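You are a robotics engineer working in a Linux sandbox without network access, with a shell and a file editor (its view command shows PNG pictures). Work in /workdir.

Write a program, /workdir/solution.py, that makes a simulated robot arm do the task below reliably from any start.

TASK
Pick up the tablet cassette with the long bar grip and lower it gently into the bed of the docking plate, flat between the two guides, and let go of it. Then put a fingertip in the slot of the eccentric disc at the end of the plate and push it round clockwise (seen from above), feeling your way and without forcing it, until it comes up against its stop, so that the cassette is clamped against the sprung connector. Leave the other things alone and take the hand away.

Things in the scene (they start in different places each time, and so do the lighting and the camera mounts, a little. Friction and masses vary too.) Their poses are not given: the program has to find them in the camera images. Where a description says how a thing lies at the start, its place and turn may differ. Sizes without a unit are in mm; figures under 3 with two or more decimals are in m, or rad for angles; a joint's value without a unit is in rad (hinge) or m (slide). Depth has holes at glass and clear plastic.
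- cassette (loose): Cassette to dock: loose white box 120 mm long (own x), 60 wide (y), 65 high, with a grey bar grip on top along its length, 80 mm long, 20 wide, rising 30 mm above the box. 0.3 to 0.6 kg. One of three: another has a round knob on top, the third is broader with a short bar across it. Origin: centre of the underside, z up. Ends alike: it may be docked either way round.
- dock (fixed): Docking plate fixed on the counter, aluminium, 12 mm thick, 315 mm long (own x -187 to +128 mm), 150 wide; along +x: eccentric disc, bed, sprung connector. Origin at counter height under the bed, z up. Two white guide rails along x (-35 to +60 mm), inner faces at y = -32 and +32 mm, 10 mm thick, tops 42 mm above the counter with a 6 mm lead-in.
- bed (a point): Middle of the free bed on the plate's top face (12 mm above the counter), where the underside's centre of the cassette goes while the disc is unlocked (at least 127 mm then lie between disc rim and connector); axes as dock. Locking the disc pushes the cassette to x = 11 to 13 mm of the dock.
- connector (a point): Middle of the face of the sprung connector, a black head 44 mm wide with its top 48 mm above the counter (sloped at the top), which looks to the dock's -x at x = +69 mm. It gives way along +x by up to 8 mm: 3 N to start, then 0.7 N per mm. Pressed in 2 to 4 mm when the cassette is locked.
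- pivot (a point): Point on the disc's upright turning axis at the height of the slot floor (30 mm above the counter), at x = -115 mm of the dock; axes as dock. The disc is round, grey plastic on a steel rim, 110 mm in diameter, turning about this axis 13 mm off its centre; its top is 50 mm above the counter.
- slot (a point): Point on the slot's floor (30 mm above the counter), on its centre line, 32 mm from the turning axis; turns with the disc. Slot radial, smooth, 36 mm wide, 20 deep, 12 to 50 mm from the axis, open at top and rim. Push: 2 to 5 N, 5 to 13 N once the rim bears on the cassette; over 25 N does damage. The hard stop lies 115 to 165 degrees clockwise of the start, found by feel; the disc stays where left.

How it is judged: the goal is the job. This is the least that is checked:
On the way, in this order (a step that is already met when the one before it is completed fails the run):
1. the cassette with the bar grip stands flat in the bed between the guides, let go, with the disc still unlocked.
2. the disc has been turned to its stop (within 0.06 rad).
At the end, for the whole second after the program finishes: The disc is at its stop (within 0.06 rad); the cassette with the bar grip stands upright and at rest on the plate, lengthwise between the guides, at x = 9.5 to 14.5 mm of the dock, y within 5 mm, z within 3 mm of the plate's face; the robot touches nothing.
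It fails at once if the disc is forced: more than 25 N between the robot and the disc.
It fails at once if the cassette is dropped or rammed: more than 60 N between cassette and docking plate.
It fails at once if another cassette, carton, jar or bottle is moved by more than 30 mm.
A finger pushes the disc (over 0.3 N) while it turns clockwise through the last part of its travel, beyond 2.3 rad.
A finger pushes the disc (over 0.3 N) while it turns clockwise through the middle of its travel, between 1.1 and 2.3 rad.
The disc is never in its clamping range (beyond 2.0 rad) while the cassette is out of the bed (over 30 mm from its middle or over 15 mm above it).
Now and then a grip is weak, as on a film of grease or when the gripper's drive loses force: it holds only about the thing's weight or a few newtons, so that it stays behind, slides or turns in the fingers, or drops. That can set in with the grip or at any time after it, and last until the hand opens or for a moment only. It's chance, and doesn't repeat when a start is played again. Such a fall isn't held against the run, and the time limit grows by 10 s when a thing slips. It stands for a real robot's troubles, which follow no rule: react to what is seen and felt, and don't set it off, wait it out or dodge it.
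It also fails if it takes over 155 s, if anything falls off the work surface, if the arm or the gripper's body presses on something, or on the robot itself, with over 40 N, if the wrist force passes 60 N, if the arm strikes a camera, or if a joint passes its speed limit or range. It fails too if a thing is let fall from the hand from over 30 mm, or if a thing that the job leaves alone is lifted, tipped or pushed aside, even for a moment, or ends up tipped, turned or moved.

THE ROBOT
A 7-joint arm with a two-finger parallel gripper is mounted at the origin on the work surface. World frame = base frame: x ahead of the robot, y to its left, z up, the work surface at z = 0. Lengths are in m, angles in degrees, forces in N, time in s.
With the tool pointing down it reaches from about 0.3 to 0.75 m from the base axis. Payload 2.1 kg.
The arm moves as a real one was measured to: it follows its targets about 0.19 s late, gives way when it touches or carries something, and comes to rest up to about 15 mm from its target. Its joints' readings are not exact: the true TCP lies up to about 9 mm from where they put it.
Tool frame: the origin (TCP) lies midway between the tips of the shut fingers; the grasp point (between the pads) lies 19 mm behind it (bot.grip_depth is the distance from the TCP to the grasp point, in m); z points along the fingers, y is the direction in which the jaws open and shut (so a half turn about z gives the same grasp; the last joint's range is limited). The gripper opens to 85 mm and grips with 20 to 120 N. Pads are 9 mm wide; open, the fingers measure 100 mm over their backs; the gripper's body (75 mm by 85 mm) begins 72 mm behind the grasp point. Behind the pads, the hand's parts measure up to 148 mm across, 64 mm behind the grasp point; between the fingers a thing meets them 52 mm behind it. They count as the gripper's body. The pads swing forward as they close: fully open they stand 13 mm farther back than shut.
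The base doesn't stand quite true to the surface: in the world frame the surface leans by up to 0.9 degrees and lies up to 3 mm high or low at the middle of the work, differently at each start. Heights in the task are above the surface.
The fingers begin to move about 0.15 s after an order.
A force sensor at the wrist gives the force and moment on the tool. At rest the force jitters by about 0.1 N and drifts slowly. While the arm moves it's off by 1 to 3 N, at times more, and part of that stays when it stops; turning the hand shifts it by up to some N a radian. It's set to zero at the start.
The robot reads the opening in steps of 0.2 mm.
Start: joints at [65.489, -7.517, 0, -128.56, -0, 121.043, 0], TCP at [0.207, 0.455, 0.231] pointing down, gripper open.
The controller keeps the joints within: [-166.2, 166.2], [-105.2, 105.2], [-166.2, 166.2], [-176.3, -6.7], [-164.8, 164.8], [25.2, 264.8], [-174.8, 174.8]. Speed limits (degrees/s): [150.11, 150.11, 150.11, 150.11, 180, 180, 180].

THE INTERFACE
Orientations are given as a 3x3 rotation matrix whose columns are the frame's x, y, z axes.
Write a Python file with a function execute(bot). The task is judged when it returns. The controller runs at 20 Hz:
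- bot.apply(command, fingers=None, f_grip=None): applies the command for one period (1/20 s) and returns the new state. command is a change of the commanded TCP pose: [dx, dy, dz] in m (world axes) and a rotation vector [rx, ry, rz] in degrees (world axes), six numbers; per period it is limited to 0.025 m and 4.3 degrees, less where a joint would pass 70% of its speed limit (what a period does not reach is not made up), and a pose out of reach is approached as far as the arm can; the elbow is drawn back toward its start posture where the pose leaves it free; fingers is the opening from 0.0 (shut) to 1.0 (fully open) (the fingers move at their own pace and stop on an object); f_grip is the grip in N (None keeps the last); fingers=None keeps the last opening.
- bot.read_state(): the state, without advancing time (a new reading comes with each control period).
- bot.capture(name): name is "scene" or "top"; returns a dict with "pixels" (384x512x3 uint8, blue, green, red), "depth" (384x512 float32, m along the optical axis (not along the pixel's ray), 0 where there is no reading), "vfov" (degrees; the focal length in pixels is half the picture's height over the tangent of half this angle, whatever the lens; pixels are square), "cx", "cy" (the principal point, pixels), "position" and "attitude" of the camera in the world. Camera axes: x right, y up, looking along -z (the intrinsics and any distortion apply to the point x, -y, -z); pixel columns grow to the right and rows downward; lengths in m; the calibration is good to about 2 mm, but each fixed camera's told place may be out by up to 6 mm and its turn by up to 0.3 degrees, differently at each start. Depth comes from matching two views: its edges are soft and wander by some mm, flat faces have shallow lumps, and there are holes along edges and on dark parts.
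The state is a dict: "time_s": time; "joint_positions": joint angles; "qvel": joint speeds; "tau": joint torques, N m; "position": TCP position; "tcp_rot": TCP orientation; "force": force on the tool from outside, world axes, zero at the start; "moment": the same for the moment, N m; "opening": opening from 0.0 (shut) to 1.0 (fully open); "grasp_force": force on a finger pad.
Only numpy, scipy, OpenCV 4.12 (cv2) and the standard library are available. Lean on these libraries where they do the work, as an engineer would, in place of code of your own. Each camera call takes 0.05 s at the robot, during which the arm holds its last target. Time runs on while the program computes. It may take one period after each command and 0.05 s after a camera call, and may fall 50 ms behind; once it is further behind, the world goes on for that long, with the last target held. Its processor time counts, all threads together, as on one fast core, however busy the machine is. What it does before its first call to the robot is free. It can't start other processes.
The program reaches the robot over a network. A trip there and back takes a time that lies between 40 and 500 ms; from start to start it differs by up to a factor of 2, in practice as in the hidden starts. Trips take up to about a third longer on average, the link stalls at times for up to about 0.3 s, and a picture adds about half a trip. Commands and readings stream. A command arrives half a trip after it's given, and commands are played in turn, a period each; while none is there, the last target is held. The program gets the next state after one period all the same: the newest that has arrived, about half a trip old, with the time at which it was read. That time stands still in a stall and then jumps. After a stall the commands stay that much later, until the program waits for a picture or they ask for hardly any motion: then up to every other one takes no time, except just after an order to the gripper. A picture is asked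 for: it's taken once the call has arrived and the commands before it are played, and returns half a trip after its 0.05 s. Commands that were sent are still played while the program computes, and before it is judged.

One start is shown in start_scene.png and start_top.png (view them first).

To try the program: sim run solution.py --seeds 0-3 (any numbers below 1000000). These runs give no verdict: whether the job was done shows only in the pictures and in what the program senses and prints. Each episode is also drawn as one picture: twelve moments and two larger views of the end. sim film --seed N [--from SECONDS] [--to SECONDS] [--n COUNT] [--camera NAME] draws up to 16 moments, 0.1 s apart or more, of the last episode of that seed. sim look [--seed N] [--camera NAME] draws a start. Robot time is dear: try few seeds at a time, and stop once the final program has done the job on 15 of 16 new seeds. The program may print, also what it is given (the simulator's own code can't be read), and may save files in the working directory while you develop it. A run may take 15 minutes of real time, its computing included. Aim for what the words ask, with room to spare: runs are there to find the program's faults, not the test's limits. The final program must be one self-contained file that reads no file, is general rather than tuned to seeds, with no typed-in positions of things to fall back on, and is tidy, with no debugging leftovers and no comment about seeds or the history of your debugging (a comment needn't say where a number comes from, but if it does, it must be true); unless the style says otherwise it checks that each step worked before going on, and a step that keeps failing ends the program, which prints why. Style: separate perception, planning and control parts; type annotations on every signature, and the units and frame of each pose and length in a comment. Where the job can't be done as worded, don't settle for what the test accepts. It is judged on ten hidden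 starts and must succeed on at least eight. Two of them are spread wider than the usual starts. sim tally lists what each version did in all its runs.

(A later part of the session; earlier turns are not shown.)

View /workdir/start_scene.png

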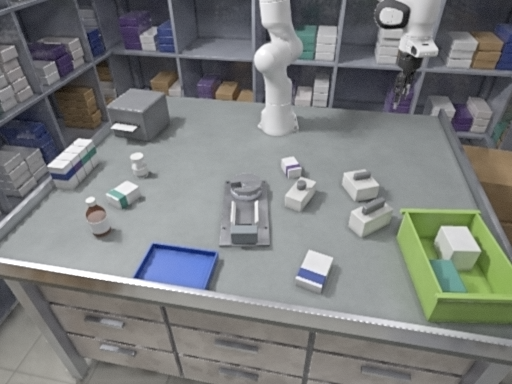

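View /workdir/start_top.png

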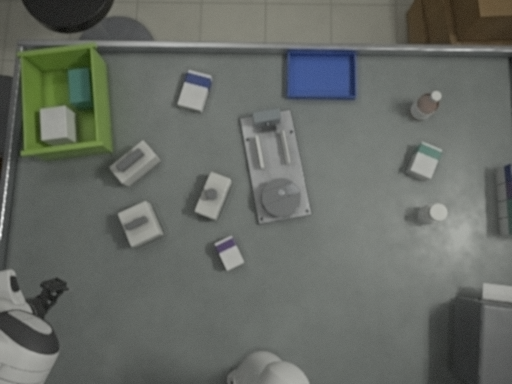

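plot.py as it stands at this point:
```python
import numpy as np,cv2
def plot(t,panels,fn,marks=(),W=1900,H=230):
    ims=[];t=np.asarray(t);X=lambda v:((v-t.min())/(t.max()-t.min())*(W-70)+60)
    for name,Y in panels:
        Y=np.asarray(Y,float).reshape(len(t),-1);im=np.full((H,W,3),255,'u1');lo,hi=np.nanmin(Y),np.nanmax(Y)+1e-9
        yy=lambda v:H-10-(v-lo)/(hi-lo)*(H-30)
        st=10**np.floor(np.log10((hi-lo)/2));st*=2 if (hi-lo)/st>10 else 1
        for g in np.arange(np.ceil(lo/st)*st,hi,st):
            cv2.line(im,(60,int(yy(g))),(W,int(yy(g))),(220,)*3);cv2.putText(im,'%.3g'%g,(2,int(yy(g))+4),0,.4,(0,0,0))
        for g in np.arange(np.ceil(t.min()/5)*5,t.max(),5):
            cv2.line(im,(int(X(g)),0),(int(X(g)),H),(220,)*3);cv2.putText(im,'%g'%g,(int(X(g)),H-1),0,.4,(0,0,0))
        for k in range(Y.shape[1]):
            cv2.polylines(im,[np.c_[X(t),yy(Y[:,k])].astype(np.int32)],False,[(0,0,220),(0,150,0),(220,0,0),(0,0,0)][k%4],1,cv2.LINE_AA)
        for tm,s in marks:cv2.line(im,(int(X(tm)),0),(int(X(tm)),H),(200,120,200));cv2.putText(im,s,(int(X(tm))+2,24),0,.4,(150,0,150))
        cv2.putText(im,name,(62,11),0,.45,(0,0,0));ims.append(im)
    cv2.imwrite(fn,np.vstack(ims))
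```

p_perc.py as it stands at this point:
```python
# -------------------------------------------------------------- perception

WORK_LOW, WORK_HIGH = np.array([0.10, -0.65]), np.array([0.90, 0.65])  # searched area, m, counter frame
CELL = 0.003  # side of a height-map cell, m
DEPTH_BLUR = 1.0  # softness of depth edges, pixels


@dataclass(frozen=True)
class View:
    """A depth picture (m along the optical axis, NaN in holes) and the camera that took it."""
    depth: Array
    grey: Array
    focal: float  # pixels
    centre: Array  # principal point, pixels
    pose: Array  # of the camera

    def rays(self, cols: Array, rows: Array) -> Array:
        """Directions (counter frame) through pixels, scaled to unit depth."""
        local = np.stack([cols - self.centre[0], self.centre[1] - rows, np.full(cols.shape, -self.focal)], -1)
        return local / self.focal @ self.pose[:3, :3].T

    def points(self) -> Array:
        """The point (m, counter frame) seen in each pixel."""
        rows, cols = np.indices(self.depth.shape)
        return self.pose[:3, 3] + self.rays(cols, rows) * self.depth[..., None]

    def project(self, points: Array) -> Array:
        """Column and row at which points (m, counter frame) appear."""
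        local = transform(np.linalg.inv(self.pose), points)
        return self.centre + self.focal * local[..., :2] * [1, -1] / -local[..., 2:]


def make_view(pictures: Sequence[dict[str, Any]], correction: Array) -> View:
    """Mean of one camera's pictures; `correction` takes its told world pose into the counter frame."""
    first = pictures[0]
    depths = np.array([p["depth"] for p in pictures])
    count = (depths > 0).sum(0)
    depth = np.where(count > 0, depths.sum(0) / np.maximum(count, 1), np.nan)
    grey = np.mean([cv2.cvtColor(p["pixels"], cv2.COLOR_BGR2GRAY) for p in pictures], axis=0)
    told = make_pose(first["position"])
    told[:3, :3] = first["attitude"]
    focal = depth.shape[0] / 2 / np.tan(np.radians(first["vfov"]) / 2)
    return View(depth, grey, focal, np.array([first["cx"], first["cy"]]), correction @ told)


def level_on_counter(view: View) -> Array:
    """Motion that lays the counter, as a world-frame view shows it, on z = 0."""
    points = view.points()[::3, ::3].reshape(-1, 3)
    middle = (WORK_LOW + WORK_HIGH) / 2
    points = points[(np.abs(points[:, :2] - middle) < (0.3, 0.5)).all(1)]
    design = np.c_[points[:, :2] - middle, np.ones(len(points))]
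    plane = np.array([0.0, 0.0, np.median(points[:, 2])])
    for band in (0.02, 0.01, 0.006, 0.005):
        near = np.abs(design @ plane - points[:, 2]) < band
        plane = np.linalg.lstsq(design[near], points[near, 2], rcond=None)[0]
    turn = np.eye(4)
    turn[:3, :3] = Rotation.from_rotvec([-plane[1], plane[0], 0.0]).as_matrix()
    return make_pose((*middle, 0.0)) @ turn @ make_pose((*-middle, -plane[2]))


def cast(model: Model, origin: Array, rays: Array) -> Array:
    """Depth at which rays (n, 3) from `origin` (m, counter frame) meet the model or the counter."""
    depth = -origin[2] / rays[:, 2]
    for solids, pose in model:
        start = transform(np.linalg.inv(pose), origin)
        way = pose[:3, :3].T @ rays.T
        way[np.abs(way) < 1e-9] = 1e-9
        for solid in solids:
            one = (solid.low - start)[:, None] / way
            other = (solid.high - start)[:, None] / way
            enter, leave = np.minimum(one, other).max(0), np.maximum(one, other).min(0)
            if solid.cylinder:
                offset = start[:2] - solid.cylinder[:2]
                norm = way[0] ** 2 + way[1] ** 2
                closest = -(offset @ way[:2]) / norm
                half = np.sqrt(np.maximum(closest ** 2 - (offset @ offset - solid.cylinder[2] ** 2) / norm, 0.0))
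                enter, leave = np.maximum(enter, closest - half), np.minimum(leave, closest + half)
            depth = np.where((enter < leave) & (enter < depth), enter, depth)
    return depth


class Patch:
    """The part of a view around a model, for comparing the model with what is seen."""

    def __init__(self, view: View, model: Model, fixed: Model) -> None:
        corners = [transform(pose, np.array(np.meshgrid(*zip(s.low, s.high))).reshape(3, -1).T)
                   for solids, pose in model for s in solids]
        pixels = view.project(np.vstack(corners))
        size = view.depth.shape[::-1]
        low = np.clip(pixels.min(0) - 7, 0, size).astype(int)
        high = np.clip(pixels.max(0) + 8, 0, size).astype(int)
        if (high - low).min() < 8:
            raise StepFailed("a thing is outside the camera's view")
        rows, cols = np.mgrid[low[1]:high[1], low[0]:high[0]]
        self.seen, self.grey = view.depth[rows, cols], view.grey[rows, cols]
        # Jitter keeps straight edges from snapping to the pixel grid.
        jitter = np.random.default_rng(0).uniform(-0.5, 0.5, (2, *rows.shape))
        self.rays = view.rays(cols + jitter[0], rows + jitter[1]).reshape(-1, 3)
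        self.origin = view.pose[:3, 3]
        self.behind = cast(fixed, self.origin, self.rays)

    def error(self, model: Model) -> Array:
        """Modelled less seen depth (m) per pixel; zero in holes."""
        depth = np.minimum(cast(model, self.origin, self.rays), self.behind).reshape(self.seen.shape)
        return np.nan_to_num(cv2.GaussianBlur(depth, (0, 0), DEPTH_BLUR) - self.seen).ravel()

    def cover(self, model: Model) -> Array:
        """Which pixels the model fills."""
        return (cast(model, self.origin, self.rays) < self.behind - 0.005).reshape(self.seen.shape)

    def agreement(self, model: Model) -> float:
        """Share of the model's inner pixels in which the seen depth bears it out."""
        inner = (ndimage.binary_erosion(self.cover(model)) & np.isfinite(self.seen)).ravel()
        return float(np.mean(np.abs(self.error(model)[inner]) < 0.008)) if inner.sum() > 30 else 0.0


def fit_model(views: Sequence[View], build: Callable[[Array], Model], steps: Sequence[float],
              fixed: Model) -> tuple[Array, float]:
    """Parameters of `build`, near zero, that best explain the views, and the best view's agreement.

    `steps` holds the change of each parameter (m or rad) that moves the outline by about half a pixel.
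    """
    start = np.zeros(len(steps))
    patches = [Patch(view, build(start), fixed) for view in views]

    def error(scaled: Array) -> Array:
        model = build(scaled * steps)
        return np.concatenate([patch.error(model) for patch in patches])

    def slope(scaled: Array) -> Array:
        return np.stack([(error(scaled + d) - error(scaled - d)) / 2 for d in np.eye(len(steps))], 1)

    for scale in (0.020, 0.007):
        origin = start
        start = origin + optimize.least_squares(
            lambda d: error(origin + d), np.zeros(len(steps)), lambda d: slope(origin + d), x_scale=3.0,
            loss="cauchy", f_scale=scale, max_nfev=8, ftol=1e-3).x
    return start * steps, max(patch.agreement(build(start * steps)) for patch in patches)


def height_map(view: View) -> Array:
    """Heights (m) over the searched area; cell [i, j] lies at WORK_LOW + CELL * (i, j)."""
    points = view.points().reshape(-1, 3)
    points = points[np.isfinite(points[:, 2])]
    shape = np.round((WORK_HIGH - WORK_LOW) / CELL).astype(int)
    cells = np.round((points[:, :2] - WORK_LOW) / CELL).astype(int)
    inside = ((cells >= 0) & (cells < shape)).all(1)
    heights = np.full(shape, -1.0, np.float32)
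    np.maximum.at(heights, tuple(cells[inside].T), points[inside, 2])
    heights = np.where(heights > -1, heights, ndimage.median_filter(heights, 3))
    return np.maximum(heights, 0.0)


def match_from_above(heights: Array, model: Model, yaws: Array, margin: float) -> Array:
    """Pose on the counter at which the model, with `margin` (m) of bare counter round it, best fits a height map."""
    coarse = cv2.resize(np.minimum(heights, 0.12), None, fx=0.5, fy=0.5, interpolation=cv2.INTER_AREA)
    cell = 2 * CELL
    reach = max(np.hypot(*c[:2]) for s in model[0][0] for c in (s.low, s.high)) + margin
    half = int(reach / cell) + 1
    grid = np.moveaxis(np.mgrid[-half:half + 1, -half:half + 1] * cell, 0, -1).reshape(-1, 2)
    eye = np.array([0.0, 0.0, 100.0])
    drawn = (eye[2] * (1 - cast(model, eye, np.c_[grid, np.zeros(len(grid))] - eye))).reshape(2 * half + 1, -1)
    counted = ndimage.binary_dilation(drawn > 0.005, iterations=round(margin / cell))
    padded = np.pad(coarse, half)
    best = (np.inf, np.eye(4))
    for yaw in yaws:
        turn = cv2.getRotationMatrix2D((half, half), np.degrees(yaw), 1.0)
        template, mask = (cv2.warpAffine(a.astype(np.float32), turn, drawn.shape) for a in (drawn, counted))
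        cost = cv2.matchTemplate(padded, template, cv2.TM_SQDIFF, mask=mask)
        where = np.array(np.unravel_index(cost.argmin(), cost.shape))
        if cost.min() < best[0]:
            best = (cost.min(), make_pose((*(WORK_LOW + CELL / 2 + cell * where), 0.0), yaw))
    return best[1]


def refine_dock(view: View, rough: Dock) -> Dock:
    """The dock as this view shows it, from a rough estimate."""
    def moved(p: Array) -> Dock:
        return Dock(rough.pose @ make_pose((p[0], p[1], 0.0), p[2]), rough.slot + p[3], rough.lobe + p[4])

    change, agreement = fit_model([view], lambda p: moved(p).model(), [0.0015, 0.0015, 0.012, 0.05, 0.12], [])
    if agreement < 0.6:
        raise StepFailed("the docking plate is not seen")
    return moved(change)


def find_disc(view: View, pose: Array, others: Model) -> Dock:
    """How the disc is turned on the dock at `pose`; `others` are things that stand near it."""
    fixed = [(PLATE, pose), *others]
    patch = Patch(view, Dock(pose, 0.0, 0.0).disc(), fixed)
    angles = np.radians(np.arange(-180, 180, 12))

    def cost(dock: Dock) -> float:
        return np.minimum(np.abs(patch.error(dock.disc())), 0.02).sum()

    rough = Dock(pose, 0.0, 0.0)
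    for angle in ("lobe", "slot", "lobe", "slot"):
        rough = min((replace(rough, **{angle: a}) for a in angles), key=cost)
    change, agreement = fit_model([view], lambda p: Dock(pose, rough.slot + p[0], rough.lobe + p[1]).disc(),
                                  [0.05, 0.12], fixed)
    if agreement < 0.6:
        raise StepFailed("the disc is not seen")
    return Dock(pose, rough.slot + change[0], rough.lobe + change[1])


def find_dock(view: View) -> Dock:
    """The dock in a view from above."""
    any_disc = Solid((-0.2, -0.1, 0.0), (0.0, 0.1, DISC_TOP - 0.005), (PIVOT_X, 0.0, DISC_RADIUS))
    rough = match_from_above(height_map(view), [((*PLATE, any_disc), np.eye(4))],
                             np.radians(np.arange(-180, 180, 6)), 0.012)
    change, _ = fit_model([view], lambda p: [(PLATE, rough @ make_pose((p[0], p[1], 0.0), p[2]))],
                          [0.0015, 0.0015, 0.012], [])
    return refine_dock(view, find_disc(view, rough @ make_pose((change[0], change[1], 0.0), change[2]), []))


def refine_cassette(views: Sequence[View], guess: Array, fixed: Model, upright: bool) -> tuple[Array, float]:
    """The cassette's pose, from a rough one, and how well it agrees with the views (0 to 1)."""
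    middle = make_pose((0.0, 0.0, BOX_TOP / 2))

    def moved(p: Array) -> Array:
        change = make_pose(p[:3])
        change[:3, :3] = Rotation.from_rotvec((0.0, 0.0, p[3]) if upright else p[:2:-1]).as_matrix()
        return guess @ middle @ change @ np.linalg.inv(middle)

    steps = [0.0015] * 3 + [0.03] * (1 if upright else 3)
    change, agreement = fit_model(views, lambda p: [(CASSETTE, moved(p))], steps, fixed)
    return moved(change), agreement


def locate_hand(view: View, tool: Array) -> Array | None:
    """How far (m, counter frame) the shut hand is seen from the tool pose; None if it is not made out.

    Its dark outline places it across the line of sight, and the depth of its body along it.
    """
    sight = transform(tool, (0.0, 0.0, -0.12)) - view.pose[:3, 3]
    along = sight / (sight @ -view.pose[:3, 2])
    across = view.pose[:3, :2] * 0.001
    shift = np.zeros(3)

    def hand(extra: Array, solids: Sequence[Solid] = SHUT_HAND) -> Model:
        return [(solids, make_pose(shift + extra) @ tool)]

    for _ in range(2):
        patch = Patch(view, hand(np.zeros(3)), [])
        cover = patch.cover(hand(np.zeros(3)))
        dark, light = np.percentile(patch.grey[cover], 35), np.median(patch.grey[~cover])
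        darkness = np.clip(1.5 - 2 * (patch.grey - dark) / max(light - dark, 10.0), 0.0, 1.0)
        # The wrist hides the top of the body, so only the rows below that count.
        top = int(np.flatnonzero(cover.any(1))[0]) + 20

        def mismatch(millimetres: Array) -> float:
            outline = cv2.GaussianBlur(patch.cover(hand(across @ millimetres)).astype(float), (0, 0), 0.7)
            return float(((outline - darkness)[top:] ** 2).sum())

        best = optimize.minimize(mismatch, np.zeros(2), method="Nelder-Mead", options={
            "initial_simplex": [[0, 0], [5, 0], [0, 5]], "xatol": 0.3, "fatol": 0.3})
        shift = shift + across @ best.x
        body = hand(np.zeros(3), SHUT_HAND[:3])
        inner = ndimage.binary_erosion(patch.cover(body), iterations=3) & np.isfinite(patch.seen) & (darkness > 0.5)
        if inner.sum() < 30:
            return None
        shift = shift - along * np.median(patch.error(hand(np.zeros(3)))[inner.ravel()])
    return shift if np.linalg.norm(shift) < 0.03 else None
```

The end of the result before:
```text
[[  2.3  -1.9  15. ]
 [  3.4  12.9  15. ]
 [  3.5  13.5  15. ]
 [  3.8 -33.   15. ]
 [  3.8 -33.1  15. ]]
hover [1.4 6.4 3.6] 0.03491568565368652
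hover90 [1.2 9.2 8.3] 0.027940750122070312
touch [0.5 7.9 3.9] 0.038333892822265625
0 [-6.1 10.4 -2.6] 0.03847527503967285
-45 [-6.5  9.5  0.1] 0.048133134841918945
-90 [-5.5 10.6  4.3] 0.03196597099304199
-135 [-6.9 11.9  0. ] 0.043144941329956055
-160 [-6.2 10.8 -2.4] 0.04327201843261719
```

```bash
cd /workdir; python3 - <<'E'
s=open('p_perc.py').read()
s=s.replace('''        darkness = np.clip(1.5 - 2 * (patch.grey - dark) / max(light - dark, 10.0), 0.0, 1.0)
''','''        darkness = np.clip(1.5 - 2 * (patch.grey - dark) / max(light - dark, 10.0), 0.0, 1.0)
        darkness[patch.seen > sight @ -view.pose[:3, 2] + 0.2] = 0.0
''')
s+='''def is_seated(cassette: Array, dock: Dock) -> bool:
    """Whether a cassette at this pose stands in the bed, allowing for the cameras' errors."""
    on_dock = np.linalg.inv(dock.pose) @ cassette
    return bool((np.abs(on_dock[:3, 3] - (0.003, 0.0, PLATE_TOP)) < (0.018, 0.008, 0.007)).all()
                and tilt_of(on_dock) < 0.1 and abs(wrap(yaw_of(on_dock), np.pi)) < 0.12)


class Eyes:
    """Both cameras, levelled on the counter and brought to agree on the dock, and what they first saw."""

    def __init__(self, capture: Callable[[str], dict[str, Any]]) -> None:
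        self.capture = capture
        pictures = {name: capture(name) for name in ("top", "scene")}
        self.corrections = {name: level_on_counter(make_view(p, np.eye(4))) for name, p in pictures.items()}
        top, scene = (make_view(pictures[name], self.corrections[name]) for name in ("top", "scene"))
        self.dock = find_dock(top)
        aside = refine_dock(scene, self.dock).pose
        self.corrections["scene"] = self.dock.pose @ np.linalg.inv(aside) @ self.corrections["scene"]

        heights = height_map(top)
        rough = match_from_above(heights, [(CASSETTE, np.eye(4))], np.radians(np.arange(0, 180, 10)), 0.012)
        self.cassette, agreement = refine_cassette([top], rough, [], upright=True)
        if agreement < 0.8:
            raise StepFailed("the cassette with the long bar is not seen")
        local = transform(np.linalg.inv(self.cassette), cell_centres(heights))
        own = (np.abs(local[..., :2]) < (BOX_LENGTH / 2 + 0.015, BOX_WIDTH / 2 + 0.015)).all(-1)
        self.others = np.where(own, 0.0, heights)  # height map of all but the cassette

    def view(self, name: str) -> View:
        """A new view from the named camera."""
        return make_view(self.capture(name), self.corrections[name])

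    def cassette_near(self, guess: Array) -> Array | None:
        """The cassette's pose from the side, if it is about at `guess`."""
        pose, agreement = refine_cassette([self.view("scene")], guess, self.dock.model(), upright=False)
        return pose if agreement > 0.6 else None

    def cassette_anywhere(self) -> Array:
        """The cassette's pose wherever and however it has come to lie; the arm must be out of the way."""
        views = [self.view("top"), self.view("scene")]
        heights = height_map(views[0])
        new = ndimage.binary_opening((heights - self.others > 0.02) & (heights < ARM_HEIGHT), iterations=3)
        labels, count = ndimage.label(new)
        if not count:
            raise StepFailed("the cassette is not seen")
        blob = labels == 1 + np.argmax(np.bincount(labels.ravel())[1:])
        places = cell_centres(heights)[blob][:, :2]
        axis = np.linalg.svd(places - places.mean(0), full_matrices=False)[2][0]
        best = (0.0, np.eye(4))
        for roll in np.radians([0, 30, -30, 90, -90]):
            guess = make_pose((*places.mean(0), np.median(heights[blob]) - BOX_TOP / 2), np.arctan2(axis[1], axis[0]))
            guess[:3, :3] = guess[:3, :3] @ Rotation.from_rotvec((roll, 0.0, 0.0)).as_matrix()
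            pose, agreement = refine_cassette(views, guess @ make_pose((0.0, 0.0, -BOX_TOP / 2)),
                                              self.dock.model(), upright=False)
            best = max(best, (agreement, pose), key=lambda found: found[0])
            if agreement > 0.92 and tilt_of(pose) < 0.1:
                break
        if best[0] < 0.75:
            raise StepFailed("the cassette is not made out")
        return best[1]


'''
s=s.replace('''def make_view(pictures: Sequence[dict[str, Any]], correction: Array) -> View:
    """Mean of one camera's pictures; `correction` takes its told world pose into the counter frame."""
    first = pictures[0]
    depths = np.array([p["depth"] for p in pictures])
    count = (depths > 0).sum(0)
    depth = np.where(count > 0, depths.sum(0) / np.maximum(count, 1), np.nan)
    grey = np.mean([cv2.cvtColor(p["pixels"], cv2.COLOR_BGR2GRAY) for p in pictures], axis=0)
''','''def make_view(picture: dict[str, Any], correction: Array) -> View:
    """The view in a picture; `correction` takes the camera's told world pose into the counter frame."""
    depth = np.where(picture["depth"] > 0, picture["depth"], np.nan).astype(float)
    grey = cv2.cvtColor(picture["pixels"], cv2.COLOR_BGR2GRAY).astype(float)
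''').replace('first["','picture["')
s=s.replace('''def match_from_above''','''def cell_centres(heights: Array) -> Array:
    """Where (m, counter frame, z = 0) the cells of a height map lie."""
    return np.dstack([WORK_LOW + CELL * np.moveaxis(np.indices(heights.shape), 0, -1), np.zeros(heights.shape)])


def match_from_above''')
s=s.replace("DEPTH_BLUR =","ARM_HEIGHT = 0.18  # what stands higher above the counter is the robot itself, m\nDEPTH_BLUR =")
open('p_perc.py','w').write(s)
E
cat > p_plan.py <<'E'
# ---------------------------------------------------------------- planning

# A stance is a tool pose as six numbers in the counter frame: the TCP (m), the lean of the fingers
# from straight down (x and y of a rotation vector, rad) and the heading of the tool's x axis (rad).
# The heading is never wrapped, so that the last joint is never sent the wrong way round.
POINTING_DOWN = np.diag([1.0, -1.0, -1.0])
GRIP_HEIGHT = BOX_TOP + 0.005  # of the TCP while it holds the bar, m, cassette frame
CARRY_CLEARANCE = 0.025  # under the carried cassette, m
HOVER_HEIGHT = 0.070  # of the cassette's underside while it is lined up over the bed, m above the counter
PUSH_RADIUS = 0.035  # of the fingertip along the slot, m from the pivot
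TIP_PLAY = 0.011  # from the slot's centre line to the TCP when the finger touches a wall, m


def pose_of(stance: Array) -> Array:
    """The tool pose of a stance."""
    pose = make_pose(stance[:3], stance[5])
    pose[:3, :3] = Rotation.from_rotvec((stance[3], stance[4], 0.0)).as_matrix() @ pose[:3, :3] @ POINTING_DOWN
    return pose


def stance_of(tool: Array, near: float) -> Array:
    """The stance of a tool pose, with its heading within half a turn of `near` (rad)."""
    up = -tool[:3, 2]
    lean = np.array([-up[1], up[0], 0.0]) / np.sinc(np.arccos(np.clip(up[2], -1.0, 1.0)) / np.pi)
    heading = yaw_of(Rotation.from_rotvec(-lean).as_matrix() @ tool[:3, :3])
    return np.array([*tool[:3, 3], lean[0], lean[1], near + wrap(heading - near)])


def at_height(stance: Array, height: float) -> Array:
    """The same stance with the TCP at `height` (m above the counter)."""
    return np.array([*stance[:2], height, *stance[3:]])


def dock_heading(dock: Dock) -> float:
    """The heading (rad) along the dock that keeps the last joint nearest the middle of its range."""
    bearing = np.arctan2(dock.pose[1, 3], dock.pose[0, 3])
    return float(bearing + wrap(yaw_of(dock.pose) - bearing, np.pi))


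def bar_stance(cassette: Array, dock: Dock, height: float) -> Array:
    """The stance astride the bar with the TCP at `height` (m, cassette frame)."""
    tool = cassette @ make_pose((0.0, 0.0, height))
    tool[:3, :3] = tool[:3, :3] @ POINTING_DOWN
    handy = (np.arctan2(tool[1, 3], tool[0, 3]) + dock_heading(dock)) / 2
    stance = stance_of(tool, handy)
    stance[5] = handy + wrap(stance[5] - handy, np.pi)
    return stance


def bed_place(dock: Dock, height: float) -> Array:
    """The point (m, counter frame) at `height` midway between the disc's rim and the connector."""
    rim = PIVOT_X + DISC_RADIUS + ECCENTRICITY * np.cos(dock.lobe)
    return transform(dock.pose, (max((rim + CONNECTOR_X) / 2, 0.001), 0.0, height))


def slot_place(dock: Dock, slot: float, along: float, ahead: float, height: float) -> Array:
    """The point (m, counter frame) `along` a slot at angle `slot` and `ahead` (clockwise) of its centre line."""
    return transform(dock.pose @ make_pose((PIVOT_X, 0.0, 0.0), slot), (along, -ahead, height))


def plan_carry(others: Array, start: Array, end: Array) -> tuple[Array, float]:
    """A way from `start` to `end` (x, y; m, counter frame) that passes over as little as it can.

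    Returns the control point of a quadratic Bezier curve and the height (m) for the cassette's underside.
    """
    heights = ndimage.minimum_filter(np.where(others < ARM_HEIGHT, others, 0.0), 2).astype(np.float32)
    width = 2 * round((np.hypot(BOX_LENGTH, BOX_WIDTH) / 2 + 0.010) / CELL) + 1
    swept = cv2.dilate(heights, cv2.getStructuringElement(cv2.MORPH_ELLIPSE, (width, width)))
    room = ndimage.distance_transform_edt(heights < 0.02) * CELL
    share = np.linspace(0.0, 1.0, 40)[:, None]
    best = (np.inf, (start + end) / 2, float(swept.max()))
    for bend in np.mgrid[-0.3:0.31:0.04, -0.3:0.31:0.04].reshape(2, -1).T:
        control = (start + end) / 2 + bend
        way = (1 - share) ** 2 * start + 2 * share * (1 - share) * control + share ** 2 * end
        reach = np.linalg.norm(way, axis=1)
        if reach.min() < min(0.36, reach[0], reach[-1]) or reach.max() > max(0.72, reach[0], reach[-1]):
            continue
        cells = tuple(np.clip(np.round((way - WORK_LOW) / CELL).astype(int), 0, np.array(swept.shape) - 1).T)
        crowding = np.clip(1 - room[cells] / 0.09, 0.0, 1.0) ** 2
        cost = np.linalg.norm(np.diff(way, axis=0), axis=1) @ (1 + 12 * crowding[1:]) + 2 * swept[cells].max()
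        if cost < best[0]:
            best = (cost, control, float(swept[cells].max()))
    return best[1], max(best[2] + CARRY_CLEARANCE, HOVER_HEIGHT)


E
cat > p_ctrl.py <<'E'
# ----------------------------------------------------------------- control

PERIOD = 0.05  # s
ANSWER_TIME = 0.9  # longest usual wait until a command shows in the readings, s
TRIM_GAIN = 0.8  # 1/s
STIFFNESS = 600.0  # of the arm at the TCP, roughly, N/m
JAW_SPAN = 0.085  # m
GRIP_FORCE = 80.0  # N
ALL_AXES, NOT_HEIGHT, TURNS_ONLY = np.ones(6), np.array([1, 1, 0, 1, 1, 1.0]), np.array([0, 0, 0, 1, 1, 1.0])


class Slipped(StepFailed):
    """The cassette has left the fingers, or shifted too far in them."""


class Arm:
    """Streams stances to the robot and makes up for the arm's sag, friction and reading error."""

    def __init__(self, bot: Any, level: Array) -> None:
        self.bot = bot
        self.level = level  # takes the world frame into the counter frame
        self.states = deque([bot.read_state()], maxlen=20)
        self.offset = np.zeros(3)  # true less read TCP, m, counter frame
        self.aim = stance_of(self.tool(), 0.0)  # where the tool should be
        self.trim = np.zeros(6)  # added to the aim to get it there
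        self.sent = pose_of(self.aim)
        self.force_zero = np.zeros(3)  # N, world axes
        self.load = 0.0  # weight of what is held, N
        self.holding = False
        self.jaws = 1.0

    def tool(self) -> Array:
        """The tool's pose."""
        read = make_pose(self.states[-1]["position"])
        read[:3, :3] = self.states[-1]["tcp_rot"]
        return make_pose(self.offset) @ self.level @ read

    def stance(self) -> Array:
        """The tool's stance."""
        return stance_of(self.tool(), self.aim[5])

    def time(self) -> float:
        """Time (s) of the latest reading."""
        return self.states[-1]["time_s"]

    def gap(self) -> float:
        """Distance (m) between the pads."""
        return self.states[-1]["opening"] * JAW_SPAN

    def force(self, readings: int = 4) -> Array:
        """Mean force on the tool (N, world axes) since it was last zeroed."""
        return np.mean([state["force"] for state in list(self.states)[-readings:]], axis=0) - self.force_zero

    def zero_force(self) -> None:
        """Take the present force as zero."""
        self.force_zero = self.force_zero + self.force(8)

    def correct(self, shift: Array) -> None:
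        """Take note that the TCP is really `shift` (m, counter frame) from where it was thought to be."""
        self.offset = self.offset + shift
        self.aim = self.aim + np.r_[shift, 0.0, 0.0, 0.0]

    def tick(self, axes: Array | None = None) -> None:
        """Send the aim for one period, trimming out the error on `axes` (a mask over the stance)."""
        if axes is not None:
            error = np.clip(self.aim - self.stance(), -np.repeat((0.012, 0.03), 3), np.repeat((0.012, 0.03), 3))
            self.trim = np.clip(self.trim + TRIM_GAIN * PERIOD * axes * error,
                                -np.repeat((0.035, 0.06), 3), np.repeat((0.035, 0.06), 3))
        wanted = make_pose(-self.offset) @ pose_of(self.aim + self.trim)
        shift = wanted[:3, 3] - self.sent[:3, 3]
        turn = Rotation.from_matrix(wanted[:3, :3] @ self.sent[:3, :3].T).as_rotvec(degrees=True)
        self.sent = wanted
        to_world = self.level[:3, :3].T
        self.states.append(self.bot.apply(np.r_[to_world @ shift, to_world @ turn], self.jaws, GRIP_FORCE))
        if self.holding and self.gap() < BAR_WIDTH - 0.006:
            self.holding = False
            raise Slipped("the cassette slipped from the fingers")

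    def wait(self, seconds: float, axes: Array | None = None) -> None:
        """Keep the aim for a while."""
        for _ in range(round(seconds / PERIOD)):
            self.tick(axes)

    def move(self, goal: Array, speed: float = 0.25, control: Array | None = None, axes: Array | None = None) -> None:
        """Glide to the stance `goal` at a mean `speed` (m/s), bending toward `control` (x, y; m) if given."""
        start, trim = self.aim, self.trim
        middle = (start + goal) / 2
        if control is not None:
            middle[:2] = control
        length = np.linalg.norm((middle - start)[:3]) + np.linalg.norm((goal - middle)[:3])
        seconds = 0.4 + max(length / speed, np.linalg.norm((goal - start)[3:]) / 0.75)
        for phase in np.linspace(0.0, np.pi, round(seconds / PERIOD) + 1)[1:]:
            share = (1 - np.cos(phase)) / 2
            self.aim = (1 - share) ** 2 * start + 2 * share * (1 - share) * middle + share ** 2 * goal
            if axes is None:
                self.trim = (1 - share) * trim + share * np.array([0, 0, self.load / STIFFNESS, 0, 0, 0])
            self.tick(axes)

    def settle(self, tolerance: float = 0.002, axes: Array = ALL_AXES, patience: float = 5.0) -> None:
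        """Trim until the tool is within `tolerance` (m) of the aim, or for `patience` (s) at most."""
        self.wait(ANSWER_TIME * 2 / 3)
        for _ in range(round(patience / PERIOD)):
            error = (self.aim - self.stance()) * axes
            if np.linalg.norm(error[:3]) < tolerance and np.linalg.norm(error[3:]) < 6 * tolerance:
                return
            self.tick(axes)
        if np.linalg.norm(error[:3]) > 0.010:
            raise StepFailed("the arm does not reach its aim")

    def press_down(self, floor: float, force: float, speed: float, yield_below: float) -> bool:
        """Lower the tool at `speed` (m/s) until it feels `force` (N); False if the TCP gets to `floor` (m) first.

        Below the height `yield_below` (m) the tool gives way to sideways forces.
        """
        while self.force()[2] < force:
            height = self.stance()[2]
            if height < floor or self.aim[2] < floor - 0.05:
                return False
            self.aim[2] -= speed * PERIOD
            if height < yield_below and np.linalg.norm(self.force()[:2]) > 1.2:
                self.give_way(np.array([1.0, 1.0, 0.0]) * self.force())
            else:
                self.tick(NOT_HEIGHT)
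        return True

    def give_way(self, force: Array) -> None:
        """Move along `force` (N) for one period, so that it eases."""
        self.aim[:3] += np.clip(0.6 * force / STIFFNESS, -0.01, 0.01) * PERIOD
        self.tick(TURNS_ONLY)

    def aim_here(self) -> None:
        """Take the tool's present stance as the aim, without moving."""
        here = self.stance()
        self.aim, self.trim = here, self.trim + self.aim - here

    def set_jaws(self, gap: float) -> None:
        """Order the pads `gap` (m) apart and wait until they have stopped."""
        self.jaws = gap / JAW_SPAN
        before = self.gap()
        for count in range(round(3.5 / PERIOD)):
            self.tick()
            still = np.ptp([state["opening"] for state in list(self.states)[-5:]]) * JAW_SPAN < 0.0005
            fresh = self.time() - list(self.states)[-5:][0]["time_s"] > 2 * PERIOD
            if abs(self.gap() - gap) < 0.002 or (still and fresh and abs(self.gap() - before) > 0.004):
                return


# --------------------------------------------------------------------- task

TRAVEL_HEIGHT = 0.17  # of the empty hand's TCP, m above the counter
OPEN_GAP = 0.060  # m
STOP_FORCE, GUARD_FORCE = 16.5, 20.0  # on the disc, N
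LEAST_TURN, MOST_TURN = np.radians(115), np.radians(165)
TRIES = 4


class Job:
    """The steps of the task, each with its check."""

    def __init__(self, bot: Any) -> None:
        self.eyes = Eyes(bot.capture)
        self.arm = Arm(bot, self.eyes.corrections["top"])
        self.park_stance = self.arm.aim.copy()

    def report(self, text: str) -> None:
        """Print a line with the time."""
        print(f"{self.arm.time():5.1f} s  {text}")

    def rise(self) -> None:
        """Take the hand straight up to the travelling height."""
        if self.arm.aim[2] < TRAVEL_HEIGHT:
            self.arm.move(at_height(self.arm.aim, TRAVEL_HEIGHT), 0.12)

    def park(self) -> None:
        """Take the hand up and away, out of the cameras' way."""
        self.rise()
        self.arm.move(self.park_stance)

    def sight_hand(self) -> None:
        """Correct the arm's reading of its TCP by where the shut hand is seen."""
        for _ in range(2):
            view = self.eyes.view("scene")
            self.arm.wait(2 * PERIOD)
            shift = locate_hand(view, self.arm.tool())
            if shift is not None:
                self.arm.correct(shift)
                self.report(f"hand seen {np.round(self.arm.offset * 1000, 1)} mm from its reading")
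                return
        raise StepFailed("the hand is not made out")

    def pick(self, cassette: Array) -> None:
        """Grip the bar of the cassette at this pose and lift it clear."""
        arm, dock = self.arm, self.eyes.dock
        above = bar_stance(cassette, dock, BAR_TOP + 0.035)
        arm.jaws = 0.0
        arm.move(at_height(above, max(above[2] + 0.02, TRAVEL_HEIGHT)))
        arm.move(above, 0.1)
        arm.wait(0.4)
        self.sight_hand()
        arm.jaws = OPEN_GAP / JAW_SPAN
        arm.move(above, 0.05)
        arm.settle(0.004)
        arm.zero_force()
        grip = bar_stance(cassette, dock, GRIP_HEIGHT)
        arm.move(grip, 0.05, axes=NOT_HEIGHT if tilt_of(cassette) < 0.1 else TURNS_ONLY)
        arm.settle(0.003, patience=2.5)
        if np.linalg.norm(arm.force()) > 8.0:
            raise StepFailed("the fingers met something on the way to the bar")
        arm.set_jaws(0.0)
        self.report(f"grip {arm.gap()*1000:.1f} {arm.force()}")
        if abs(arm.gap() - BAR_WIDTH) > 0.005:
            raise StepFailed(f"the fingers closed to {arm.gap() * 1000:.0f} mm, not on the bar")
        arm.holding, arm.load = True, 4.5
        arm.move(at_height(arm.aim, arm.aim[2] + 0.022), 0.04)
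        arm.wait(ANSWER_TIME)
        arm.load = -arm.force(6)[2]
        self.report(f"cassette lifted, {arm.load:.1f} N")
        if arm.load < 2.0:
            raise Slipped("the cassette stayed behind")

    def carry(self) -> None:
        """Bring the held cassette over the bed."""
        arm, dock = self.arm, self.eyes.dock
        over = np.r_[bed_place(dock, HOVER_HEIGHT + GRIP_HEIGHT), 0.0, 0.0, dock_heading(dock)]
        control, height = plan_carry(self.eyes.others, arm.aim[:2], over[:2])
        self.report(f"carry {control} {height}")
        arm.move(at_height(arm.aim, max(height + GRIP_HEIGHT, arm.aim[2])), 0.1)
        arm.move(at_height(over, arm.aim[2]), 0.17, control)
        arm.move(over, 0.1)

    def line_up(self, nudge: Array) -> float:
        """Line the cassette up over the bed by sight, plus `nudge` (m); returns the TCP's height (m) above its underside."""
        arm, dock = self.arm, self.eyes.dock
        bed = bed_place(dock, HOVER_HEIGHT) + nudge
        for _ in range(3):
            arm.settle(0.003, patience=2.0)
            seen = self.eyes.cassette_near(make_pose(arm.stance()[:3] - (0, 0, GRIP_HEIGHT), arm.stance()[5]))
            arm.wait(2 * PERIOD)
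            if seen is None:
                raise Slipped("the cassette is not seen in the hand")
            in_hand = np.linalg.inv(arm.tool()) @ seen
            pitch = np.arcsin(in_hand[0, 2])
            self.report(f"in hand {np.round(in_hand[:3,3]*1000,1)} pitch {np.degrees(pitch):.1f} yaw {np.degrees(yaw_of(in_hand)):.1f} err {np.round((seen[:3,3]-bed)*1000,1)}")
            # The pads keep the bar square to the jaws; only a clear turn about their axis is believed.
            held = np.eye(4)
            held[:3, :3] = Rotation.from_rotvec((0.0, -pitch * (abs(pitch) > 0.05), 0.0)).as_matrix() @ POINTING_DOWN
            held[:3, 3] = in_hand[:3, 3]
            goal = stance_of(make_pose(bed, dock_heading(dock)) @ np.linalg.inv(held), arm.aim[5])
            error = goal - arm.stance()
            arm.move(goal, 0.05, axes=np.zeros(6))
            if np.linalg.norm(error[:2]) < 0.004 and np.linalg.norm(error[3:5]) < 0.05:
                break
        arm.settle(0.002, NOT_HEIGHT, patience=2.5)
        return float(goal[2] - HOVER_HEIGHT)

    def lower(self) -> None:
        """Lower the held cassette into the bed by feel, until the plate carries it."""
        arm = self.arm
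        nudge = np.zeros(3)
        for _ in range(TRIES):
            hang = self.line_up(nudge)
            over = arm.aim.copy()
            arm.zero_force()
            touched = arm.press_down(hang + PLATE_TOP - 0.02, arm.load + 3.0, 0.012, hang + DISC_TOP + 0.006)
            arm.wait(0.5)
            underside = arm.stance()[2] - hang
            self.report(f"touch {touched} underside {underside*1000:.1f} F {arm.force()} moved {(arm.stance()-over)[:2]*1000}")
            if touched and underside < PLATE_TOP + 0.010:
                for _ in range(round(1.2 / PERIOD)):
                    arm.give_way(arm.force() - (0.0, 0.0, arm.load + 1.0))
                return
            self.report(f"the cassette caught {underside * 1000:.0f} mm above the counter")
            push = arm.force() * (1, 1, 0)
            nudge = nudge + 0.004 * push / max(np.linalg.norm(push), 1.0)
            arm.move(over, 0.04)
        raise StepFailed("the cassette does not go into the bed")

    def let_go(self) -> None:
        """Open the fingers and draw them back from the bar."""
        arm = self.arm
        arm.holding, arm.load = False, 0.0
        arm.set_jaws(OPEN_GAP)
        arm.aim_here()
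        arm.move(arm.aim - np.r_[0.05 * arm.tool()[:3, 2], 0.0, 0.0, 0.0], 0.07)
        self.rise()

    def dock_cassette(self) -> None:
        """Get the cassette standing in the bed, picking it up afresh after a slip."""
        cassette, dock = self.eyes.cassette, self.eyes.dock
        for _ in range(TRIES):
            try:
                self.pick(cassette)
                self.carry()
                self.lower()
                self.let_go()
                seen = self.eyes.cassette_near(make_pose(bed_place(dock, PLATE_TOP), yaw_of(dock.pose)))
                if seen is not None:
                    self.report(f"seen {(np.linalg.inv(dock.pose)@seen)[:3,3]*1000} {np.degrees(tilt_of(seen))}")
                if seen is not None and is_seated(seen, dock):
                    return
                self.report("the cassette is not seen flat in the bed")
            except StepFailed as trouble:
                self.report(str(trouble))
                if self.arm.holding:
                    self.arm.zero_force()
                    self.arm.press_down(GRIP_HEIGHT - 0.015, 5.0, 0.015, 0.0)
                self.let_go()
            self.park()
            cassette = self.eyes.cassette_anywhere()
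            self.report(f"found {cassette[:3,3]} {np.degrees(tilt_of(cassette))}")
            if is_seated(cassette, dock):
                return
            if tilt_of(cassette) > 0.75:
                raise StepFailed("the cassette has fallen on its side")
        raise StepFailed("the cassette could not be docked")

    def enter_slot(self, slot: float) -> float:
        """Put the shut fingers into the slot at angle `slot` (rad, dock frame); returns the TCP's height (m) for pushing."""
        arm, dock = self.arm, self.eyes.dock
        over = np.r_[slot_place(dock, slot, PUSH_RADIUS, 0.0, DISC_TOP + 0.022), 0.0, 0.0, dock_heading(dock)]
        arm.jaws = 0.0
        arm.move(at_height(over, TRAVEL_HEIGHT))
        for sidestep in (0.0, 0.007, -0.007):
            over[:3] = slot_place(dock, slot, PUSH_RADIUS, sidestep, over[2])
            arm.move(over, 0.08)
            arm.wait(0.4)
            self.sight_hand()
            arm.move(over, 0.05)
            arm.settle(0.0025, patience=3.0)
            arm.zero_force()
            touched = arm.press_down(SLOT_FLOOR - 0.015, 2.0, 0.009, DISC_TOP)
            height = arm.stance()[2]
            self.report(f"slot touch {touched} {height*1000:.1f} {arm.force()}")
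            if touched and height < (SLOT_FLOOR + DISC_TOP) / 2:
                return height + 0.006
            self.report("the fingertip missed the slot")
        raise StepFailed("the fingertip does not find the slot")

    def push_round(self, slot: float, height: float) -> float:
        """Push the disc clockwise from `slot` (rad, dock frame) until it stops; returns the slot's angle there.

        The aim stays on the slot's leading wall, wherever the finger is felt to be. The trim leads it along
        the wall's normal, so that the arm's give sets the force, and more slowly as the force grows.
        """
        arm, dock = self.arm, self.eyes.dock
        pivot = dock.pose @ make_pose((PIVOT_X, 0.0, 0.0))
        arm.move(np.r_[slot_place(dock, slot, PUSH_RADIUS, 0.0, height), arm.aim[3:]], 0.02, axes=np.zeros(6))
        start, outward, travel = slot, 0.0, -TIP_PLAY
        angles: deque[float] = deque(maxlen=round(1.5 / PERIOD))
        arm_trim = arm.trim[:2].copy()
        pressed, slot = 0, slot + np.arctan2(TIP_PLAY, PUSH_RADIUS)
        for count in range(round(45.0 / PERIOD)):
            tip = transform(np.linalg.inv(pivot), arm.stance()[:3])
            slot += 0.4 * wrap(np.arctan2(tip[1], tip[0]) + np.arctan2(TIP_PLAY, PUSH_RADIUS) - slot)
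            angles.append(slot)
            force = arm.force()
            push = force @ (pivot @ make_pose((0.0, 0.0, 0.0), slot))[:3, 1]
            pressed = pressed + 1 if push > STOP_FORCE - 1.0 else 0
            if pressed > angles.maxlen and np.ptp(angles) < 0.015:
                self.report(f"stop {push:.1f} N {force}")
                return float(slot)
            if start - slot > MOST_TURN + 0.4:
                raise StepFailed("the finger went round without meeting the stop")
            if np.linalg.norm(force) > GUARD_FORCE:
                travel -= 0.006 * PERIOD
            else:
                travel += np.clip((STOP_FORCE + 0.5 - push) * 0.0012, 0.0, 0.011) * PERIOD
            outward += TRIM_GAIN * PERIOD * (np.hypot(PUSH_RADIUS, TIP_PLAY) - np.hypot(tip[0], tip[1]))
            lead = travel - PUSH_RADIUS * (start - slot)
            arm.aim[:3] = slot_place(dock, slot, PUSH_RADIUS, TIP_PLAY, height)
            led = slot_place(dock, slot, PUSH_RADIUS + outward, TIP_PLAY + lead, height)
            arm.trim[:2] = (led - arm.aim[:3])[:2] + arm_trim * np.exp(-count * PERIOD / 2.0)
            arm.tick(np.array([0, 0, 1, 1, 1, 1.0]), )
        raise StepFailed("the disc does not come to its stop")

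    def leave_slot(self, slot: float) -> None:
        """Ease off the slot's wall and lift the fingers out."""
        arm, dock = self.arm, self.eyes.dock
        arm.aim_here()
        eased = np.r_[slot_place(dock, slot, PUSH_RADIUS, TIP_PLAY - 0.007, arm.aim[2]), 0.0, 0.0, dock_heading(dock)]
        arm.aim, arm.trim = arm.aim + arm.trim, np.zeros(6)
        arm.move(eased, 0.03)
        arm.wait(0.3)
        arm.move(at_height(eased, DISC_TOP + 0.025), 0.05)

    def lock_disc(self) -> None:
        """Turn the disc to its stop, take the hand away, and see that the cassette is clamped."""
        dock = self.eyes.dock
        slot = dock.slot
        for _ in range(2):
            slot = self.push_round(slot, self.enter_slot(slot))
            self.report(f"turned {np.degrees(dock.slot-slot):.1f} lobe {np.degrees(dock.lobe-dock.slot+slot):.1f}")
            self.leave_slot(slot)
            self.park()
            top = self.eyes.view("top")
            cassette, _ = refine_cassette([top], dock.pose @ make_pose((0.012, 0.0, PLATE_TOP)), dock.model(), True)
            slot = dock.slot - (dock.slot - find_disc(top, dock.pose, [(CASSETTE, cassette)]).slot) % (2 * np.pi)
            turn, clamped_at = dock.slot - slot, (np.linalg.inv(dock.pose) @ cassette)[0, 3]
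            self.report(f"disc seen turned {np.degrees(turn):.0f} degrees, cassette at x = {clamped_at * 1000:.1f} mm")
            if turn > LEAST_TURN - 0.15 and is_seated(cassette, dock) and clamped_at > 0.007:
                return
        raise StepFailed("the cassette is not clamped")


def execute(bot: Any) -> None:
    """Do the task; if a step keeps failing, print why and end."""
    try:
        job = Job(bot)
        job.dock_cassette()
        job.report("the cassette stands in the bed")
        job.lock_disc()
        job.report("done")
    except StepFailed as trouble:
        print(f"Gave up: {trouble}.")
E
python3 - <<'E'
s=open('/workdir/p_ctrl.py').read()
s=s.replace('''            self.trim = np.clip(self.trim + TRIM_GAIN * PERIOD * axes * error,
                                -np.repeat((0.035, 0.06), 3), np.repeat((0.035, 0.06), 3))
''','''            self.trim = self.trim + TRIM_GAIN * PERIOD * axes * error * (self.trim * np.sign(error) < MOST_TRIM)
''').replace("STIFFNESS = 600","MOST_TRIM = np.repeat((0.03, 0.06), 3)  # m and rad\nSTIFFNESS = 600")
open('/workdir/p_ctrl.py','w').write(s)
E
cat > harness.py <<'E'

import pickle as _pk, sys as _sys, os as _os, traceback as _tb
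_execute=execute
class _Rec:
    def __init__(s,b):s.b=b;s.log=[];s.pics=[];s.grip_depth=b.grip_depth;s.job=None
    def read_state(s):return s.b.read_state()
    def _ctx(s):
        f=_sys._getframe(2);tag=''
        while f:
            me=f.f_locals.get('self')
            if isinstance(me,Job):
                s.job=me
                if not tag:tag=f.f_code.co_name
            f=f.f_back
        a=getattr(s.job,'arm',None)
        return dict(tag=tag,**(dict(aim=a.aim.copy(),trim=a.trim.copy(),off=a.offset.copy(),stance=a.stance(),f0=a.force_zero.copy()) if a else {}))
    def apply(s,c,f=None,g=None):
        st=s.b.apply(c,f,g);s.log.append(dict(st,**s._ctx(),c=c));return st
    def capture(s,n):
        p=s.b.capture(n);s.pics.append(dict(p,name=n,i=len(s.log),**s._ctx()));return p
def execute(bot):
    np.set_printoptions(precision=2,suppress=True)
    r=_Rec(bot)
    try:_execute(r)
    except BaseException:
        print(_tb.format_exc()[-600:])
    finally:
        e=getattr(r.job,'eyes',None);name='%04d_%04d'%(r.pics[0]['position'][0]*1e4,r.pics[0]['position'][2]*1e4%10000)
        print('log',name)
        _pk.dump(dict(log=r.log,pics=r.pics,corr=e and e.corrections,dock=e and (e.dock.pose,e.dock.slot,e.dock.lobe),cas=e and e.cassette),open(f'data/r_{name}.pkl','wb'))
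E
cat > mk.sh <<'E'
cat p_head.py p_perc.py p_plan.py p_ctrl.py > solution.py; cat solution.py harness.py > dev.py
E
sh mk.sh
cat > pl.py <<'E'
import pickle,sys
from solution import *
from plot import *
o=pickle.load(open(f'data/r_{sys.argv[1]}.pkl','rb'));log=o['log']
if len(sys.argv)>2:log=[l for l in log if float(sys.argv[2])<l['time_s']<float(sys.argv[3])]
g=lambda k:np.array([l[k] for l in log]);t=g('time_s')
m=[(t[i],log[i]['tag'][:8]) for i in range(len(log)) if i==0 or log[i]['tag']!=log[i-1]['tag']]
P=transform(np.linalg.inv(o['dock'][0]),g('stance')[:,:3])*1e3;e=g('stance')-g('aim')
plot(t,[('err',np.clip(e[:,:3]*1e3,-12,12)),('trim',g('trim')[:,:3]*1e3),('pos dock',np.clip(P,-160,170)),('rot err',np.clip(np.degrees(e[:,3:]),-3,3)),('F',g('force')-g('f0')),('gap,gripF',np.c_[g('opening')*85,g('grasp_force')])],'a.png',m)
E
sim run dev.py --seeds 0
```

```text
seed 0: ran (104.96 s, 0.97 s of it while the program computed)
  peaks (forces smoothed over 0.04 s; joint_speed as a share of its limit): {'wrist_N': 19.92, 'joint_speed': 0.28}
  printed:
      8.1 s  hand seen [ 4.8 -0.3 10.2] mm from its reading
     14.0 s  the fingers met something on the way to the bar
     19.6 s  found [ 0.54  0.47 -0.  ] 0.4959978311161554
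     27.5 s  hand seen [3.6 0.1 7.4] mm from its reading
     36.2 s  grip 17.2 [-0.17 -0.41  8.99]
     38.1 s  cassette lifted, 4.9 N
     38.1 s  carry [0.58 0.08] 0.13505781590938568
     48.0 s  in hand [ 4.1 -5.1 75.5] pitch -0.1 yaw -0.5 err [ 7.8  3.2 -6.9]
     52.0 s  in hand [ 3.4 -5.8 76.5] pitch 1.0 yaw 0.6 err [ 1.   3.5 -0.5]
     61.9 s  touch True underside 11.4 F [-2.6  -0.52 12.3 ] moved [ 0.06 -1.8 ]
     66.0 s  seen [ 3.02 -1.45 10.5 ] 1.8685887900968974
     66.0 s  the cassette stands in the bed
     70.8 s  hand seen [4.  5.5 6. ] mm from its reading
     78.1 s  slot touch True 38.7 [-0.42  0.12  2.27]
     94.7 s  stop 18.6 N [-18.05  -4.41   7.11]
     94.7 s  turned 132.7 lobe 12.9
    102.3 s  disc seen turned 133 degrees, cassette at x = 10.7 mm
    102.3 s  done
    log 3285_1775
seed 0 drawn, picture: /workdir/pics/film_9_0.png
1 run
```

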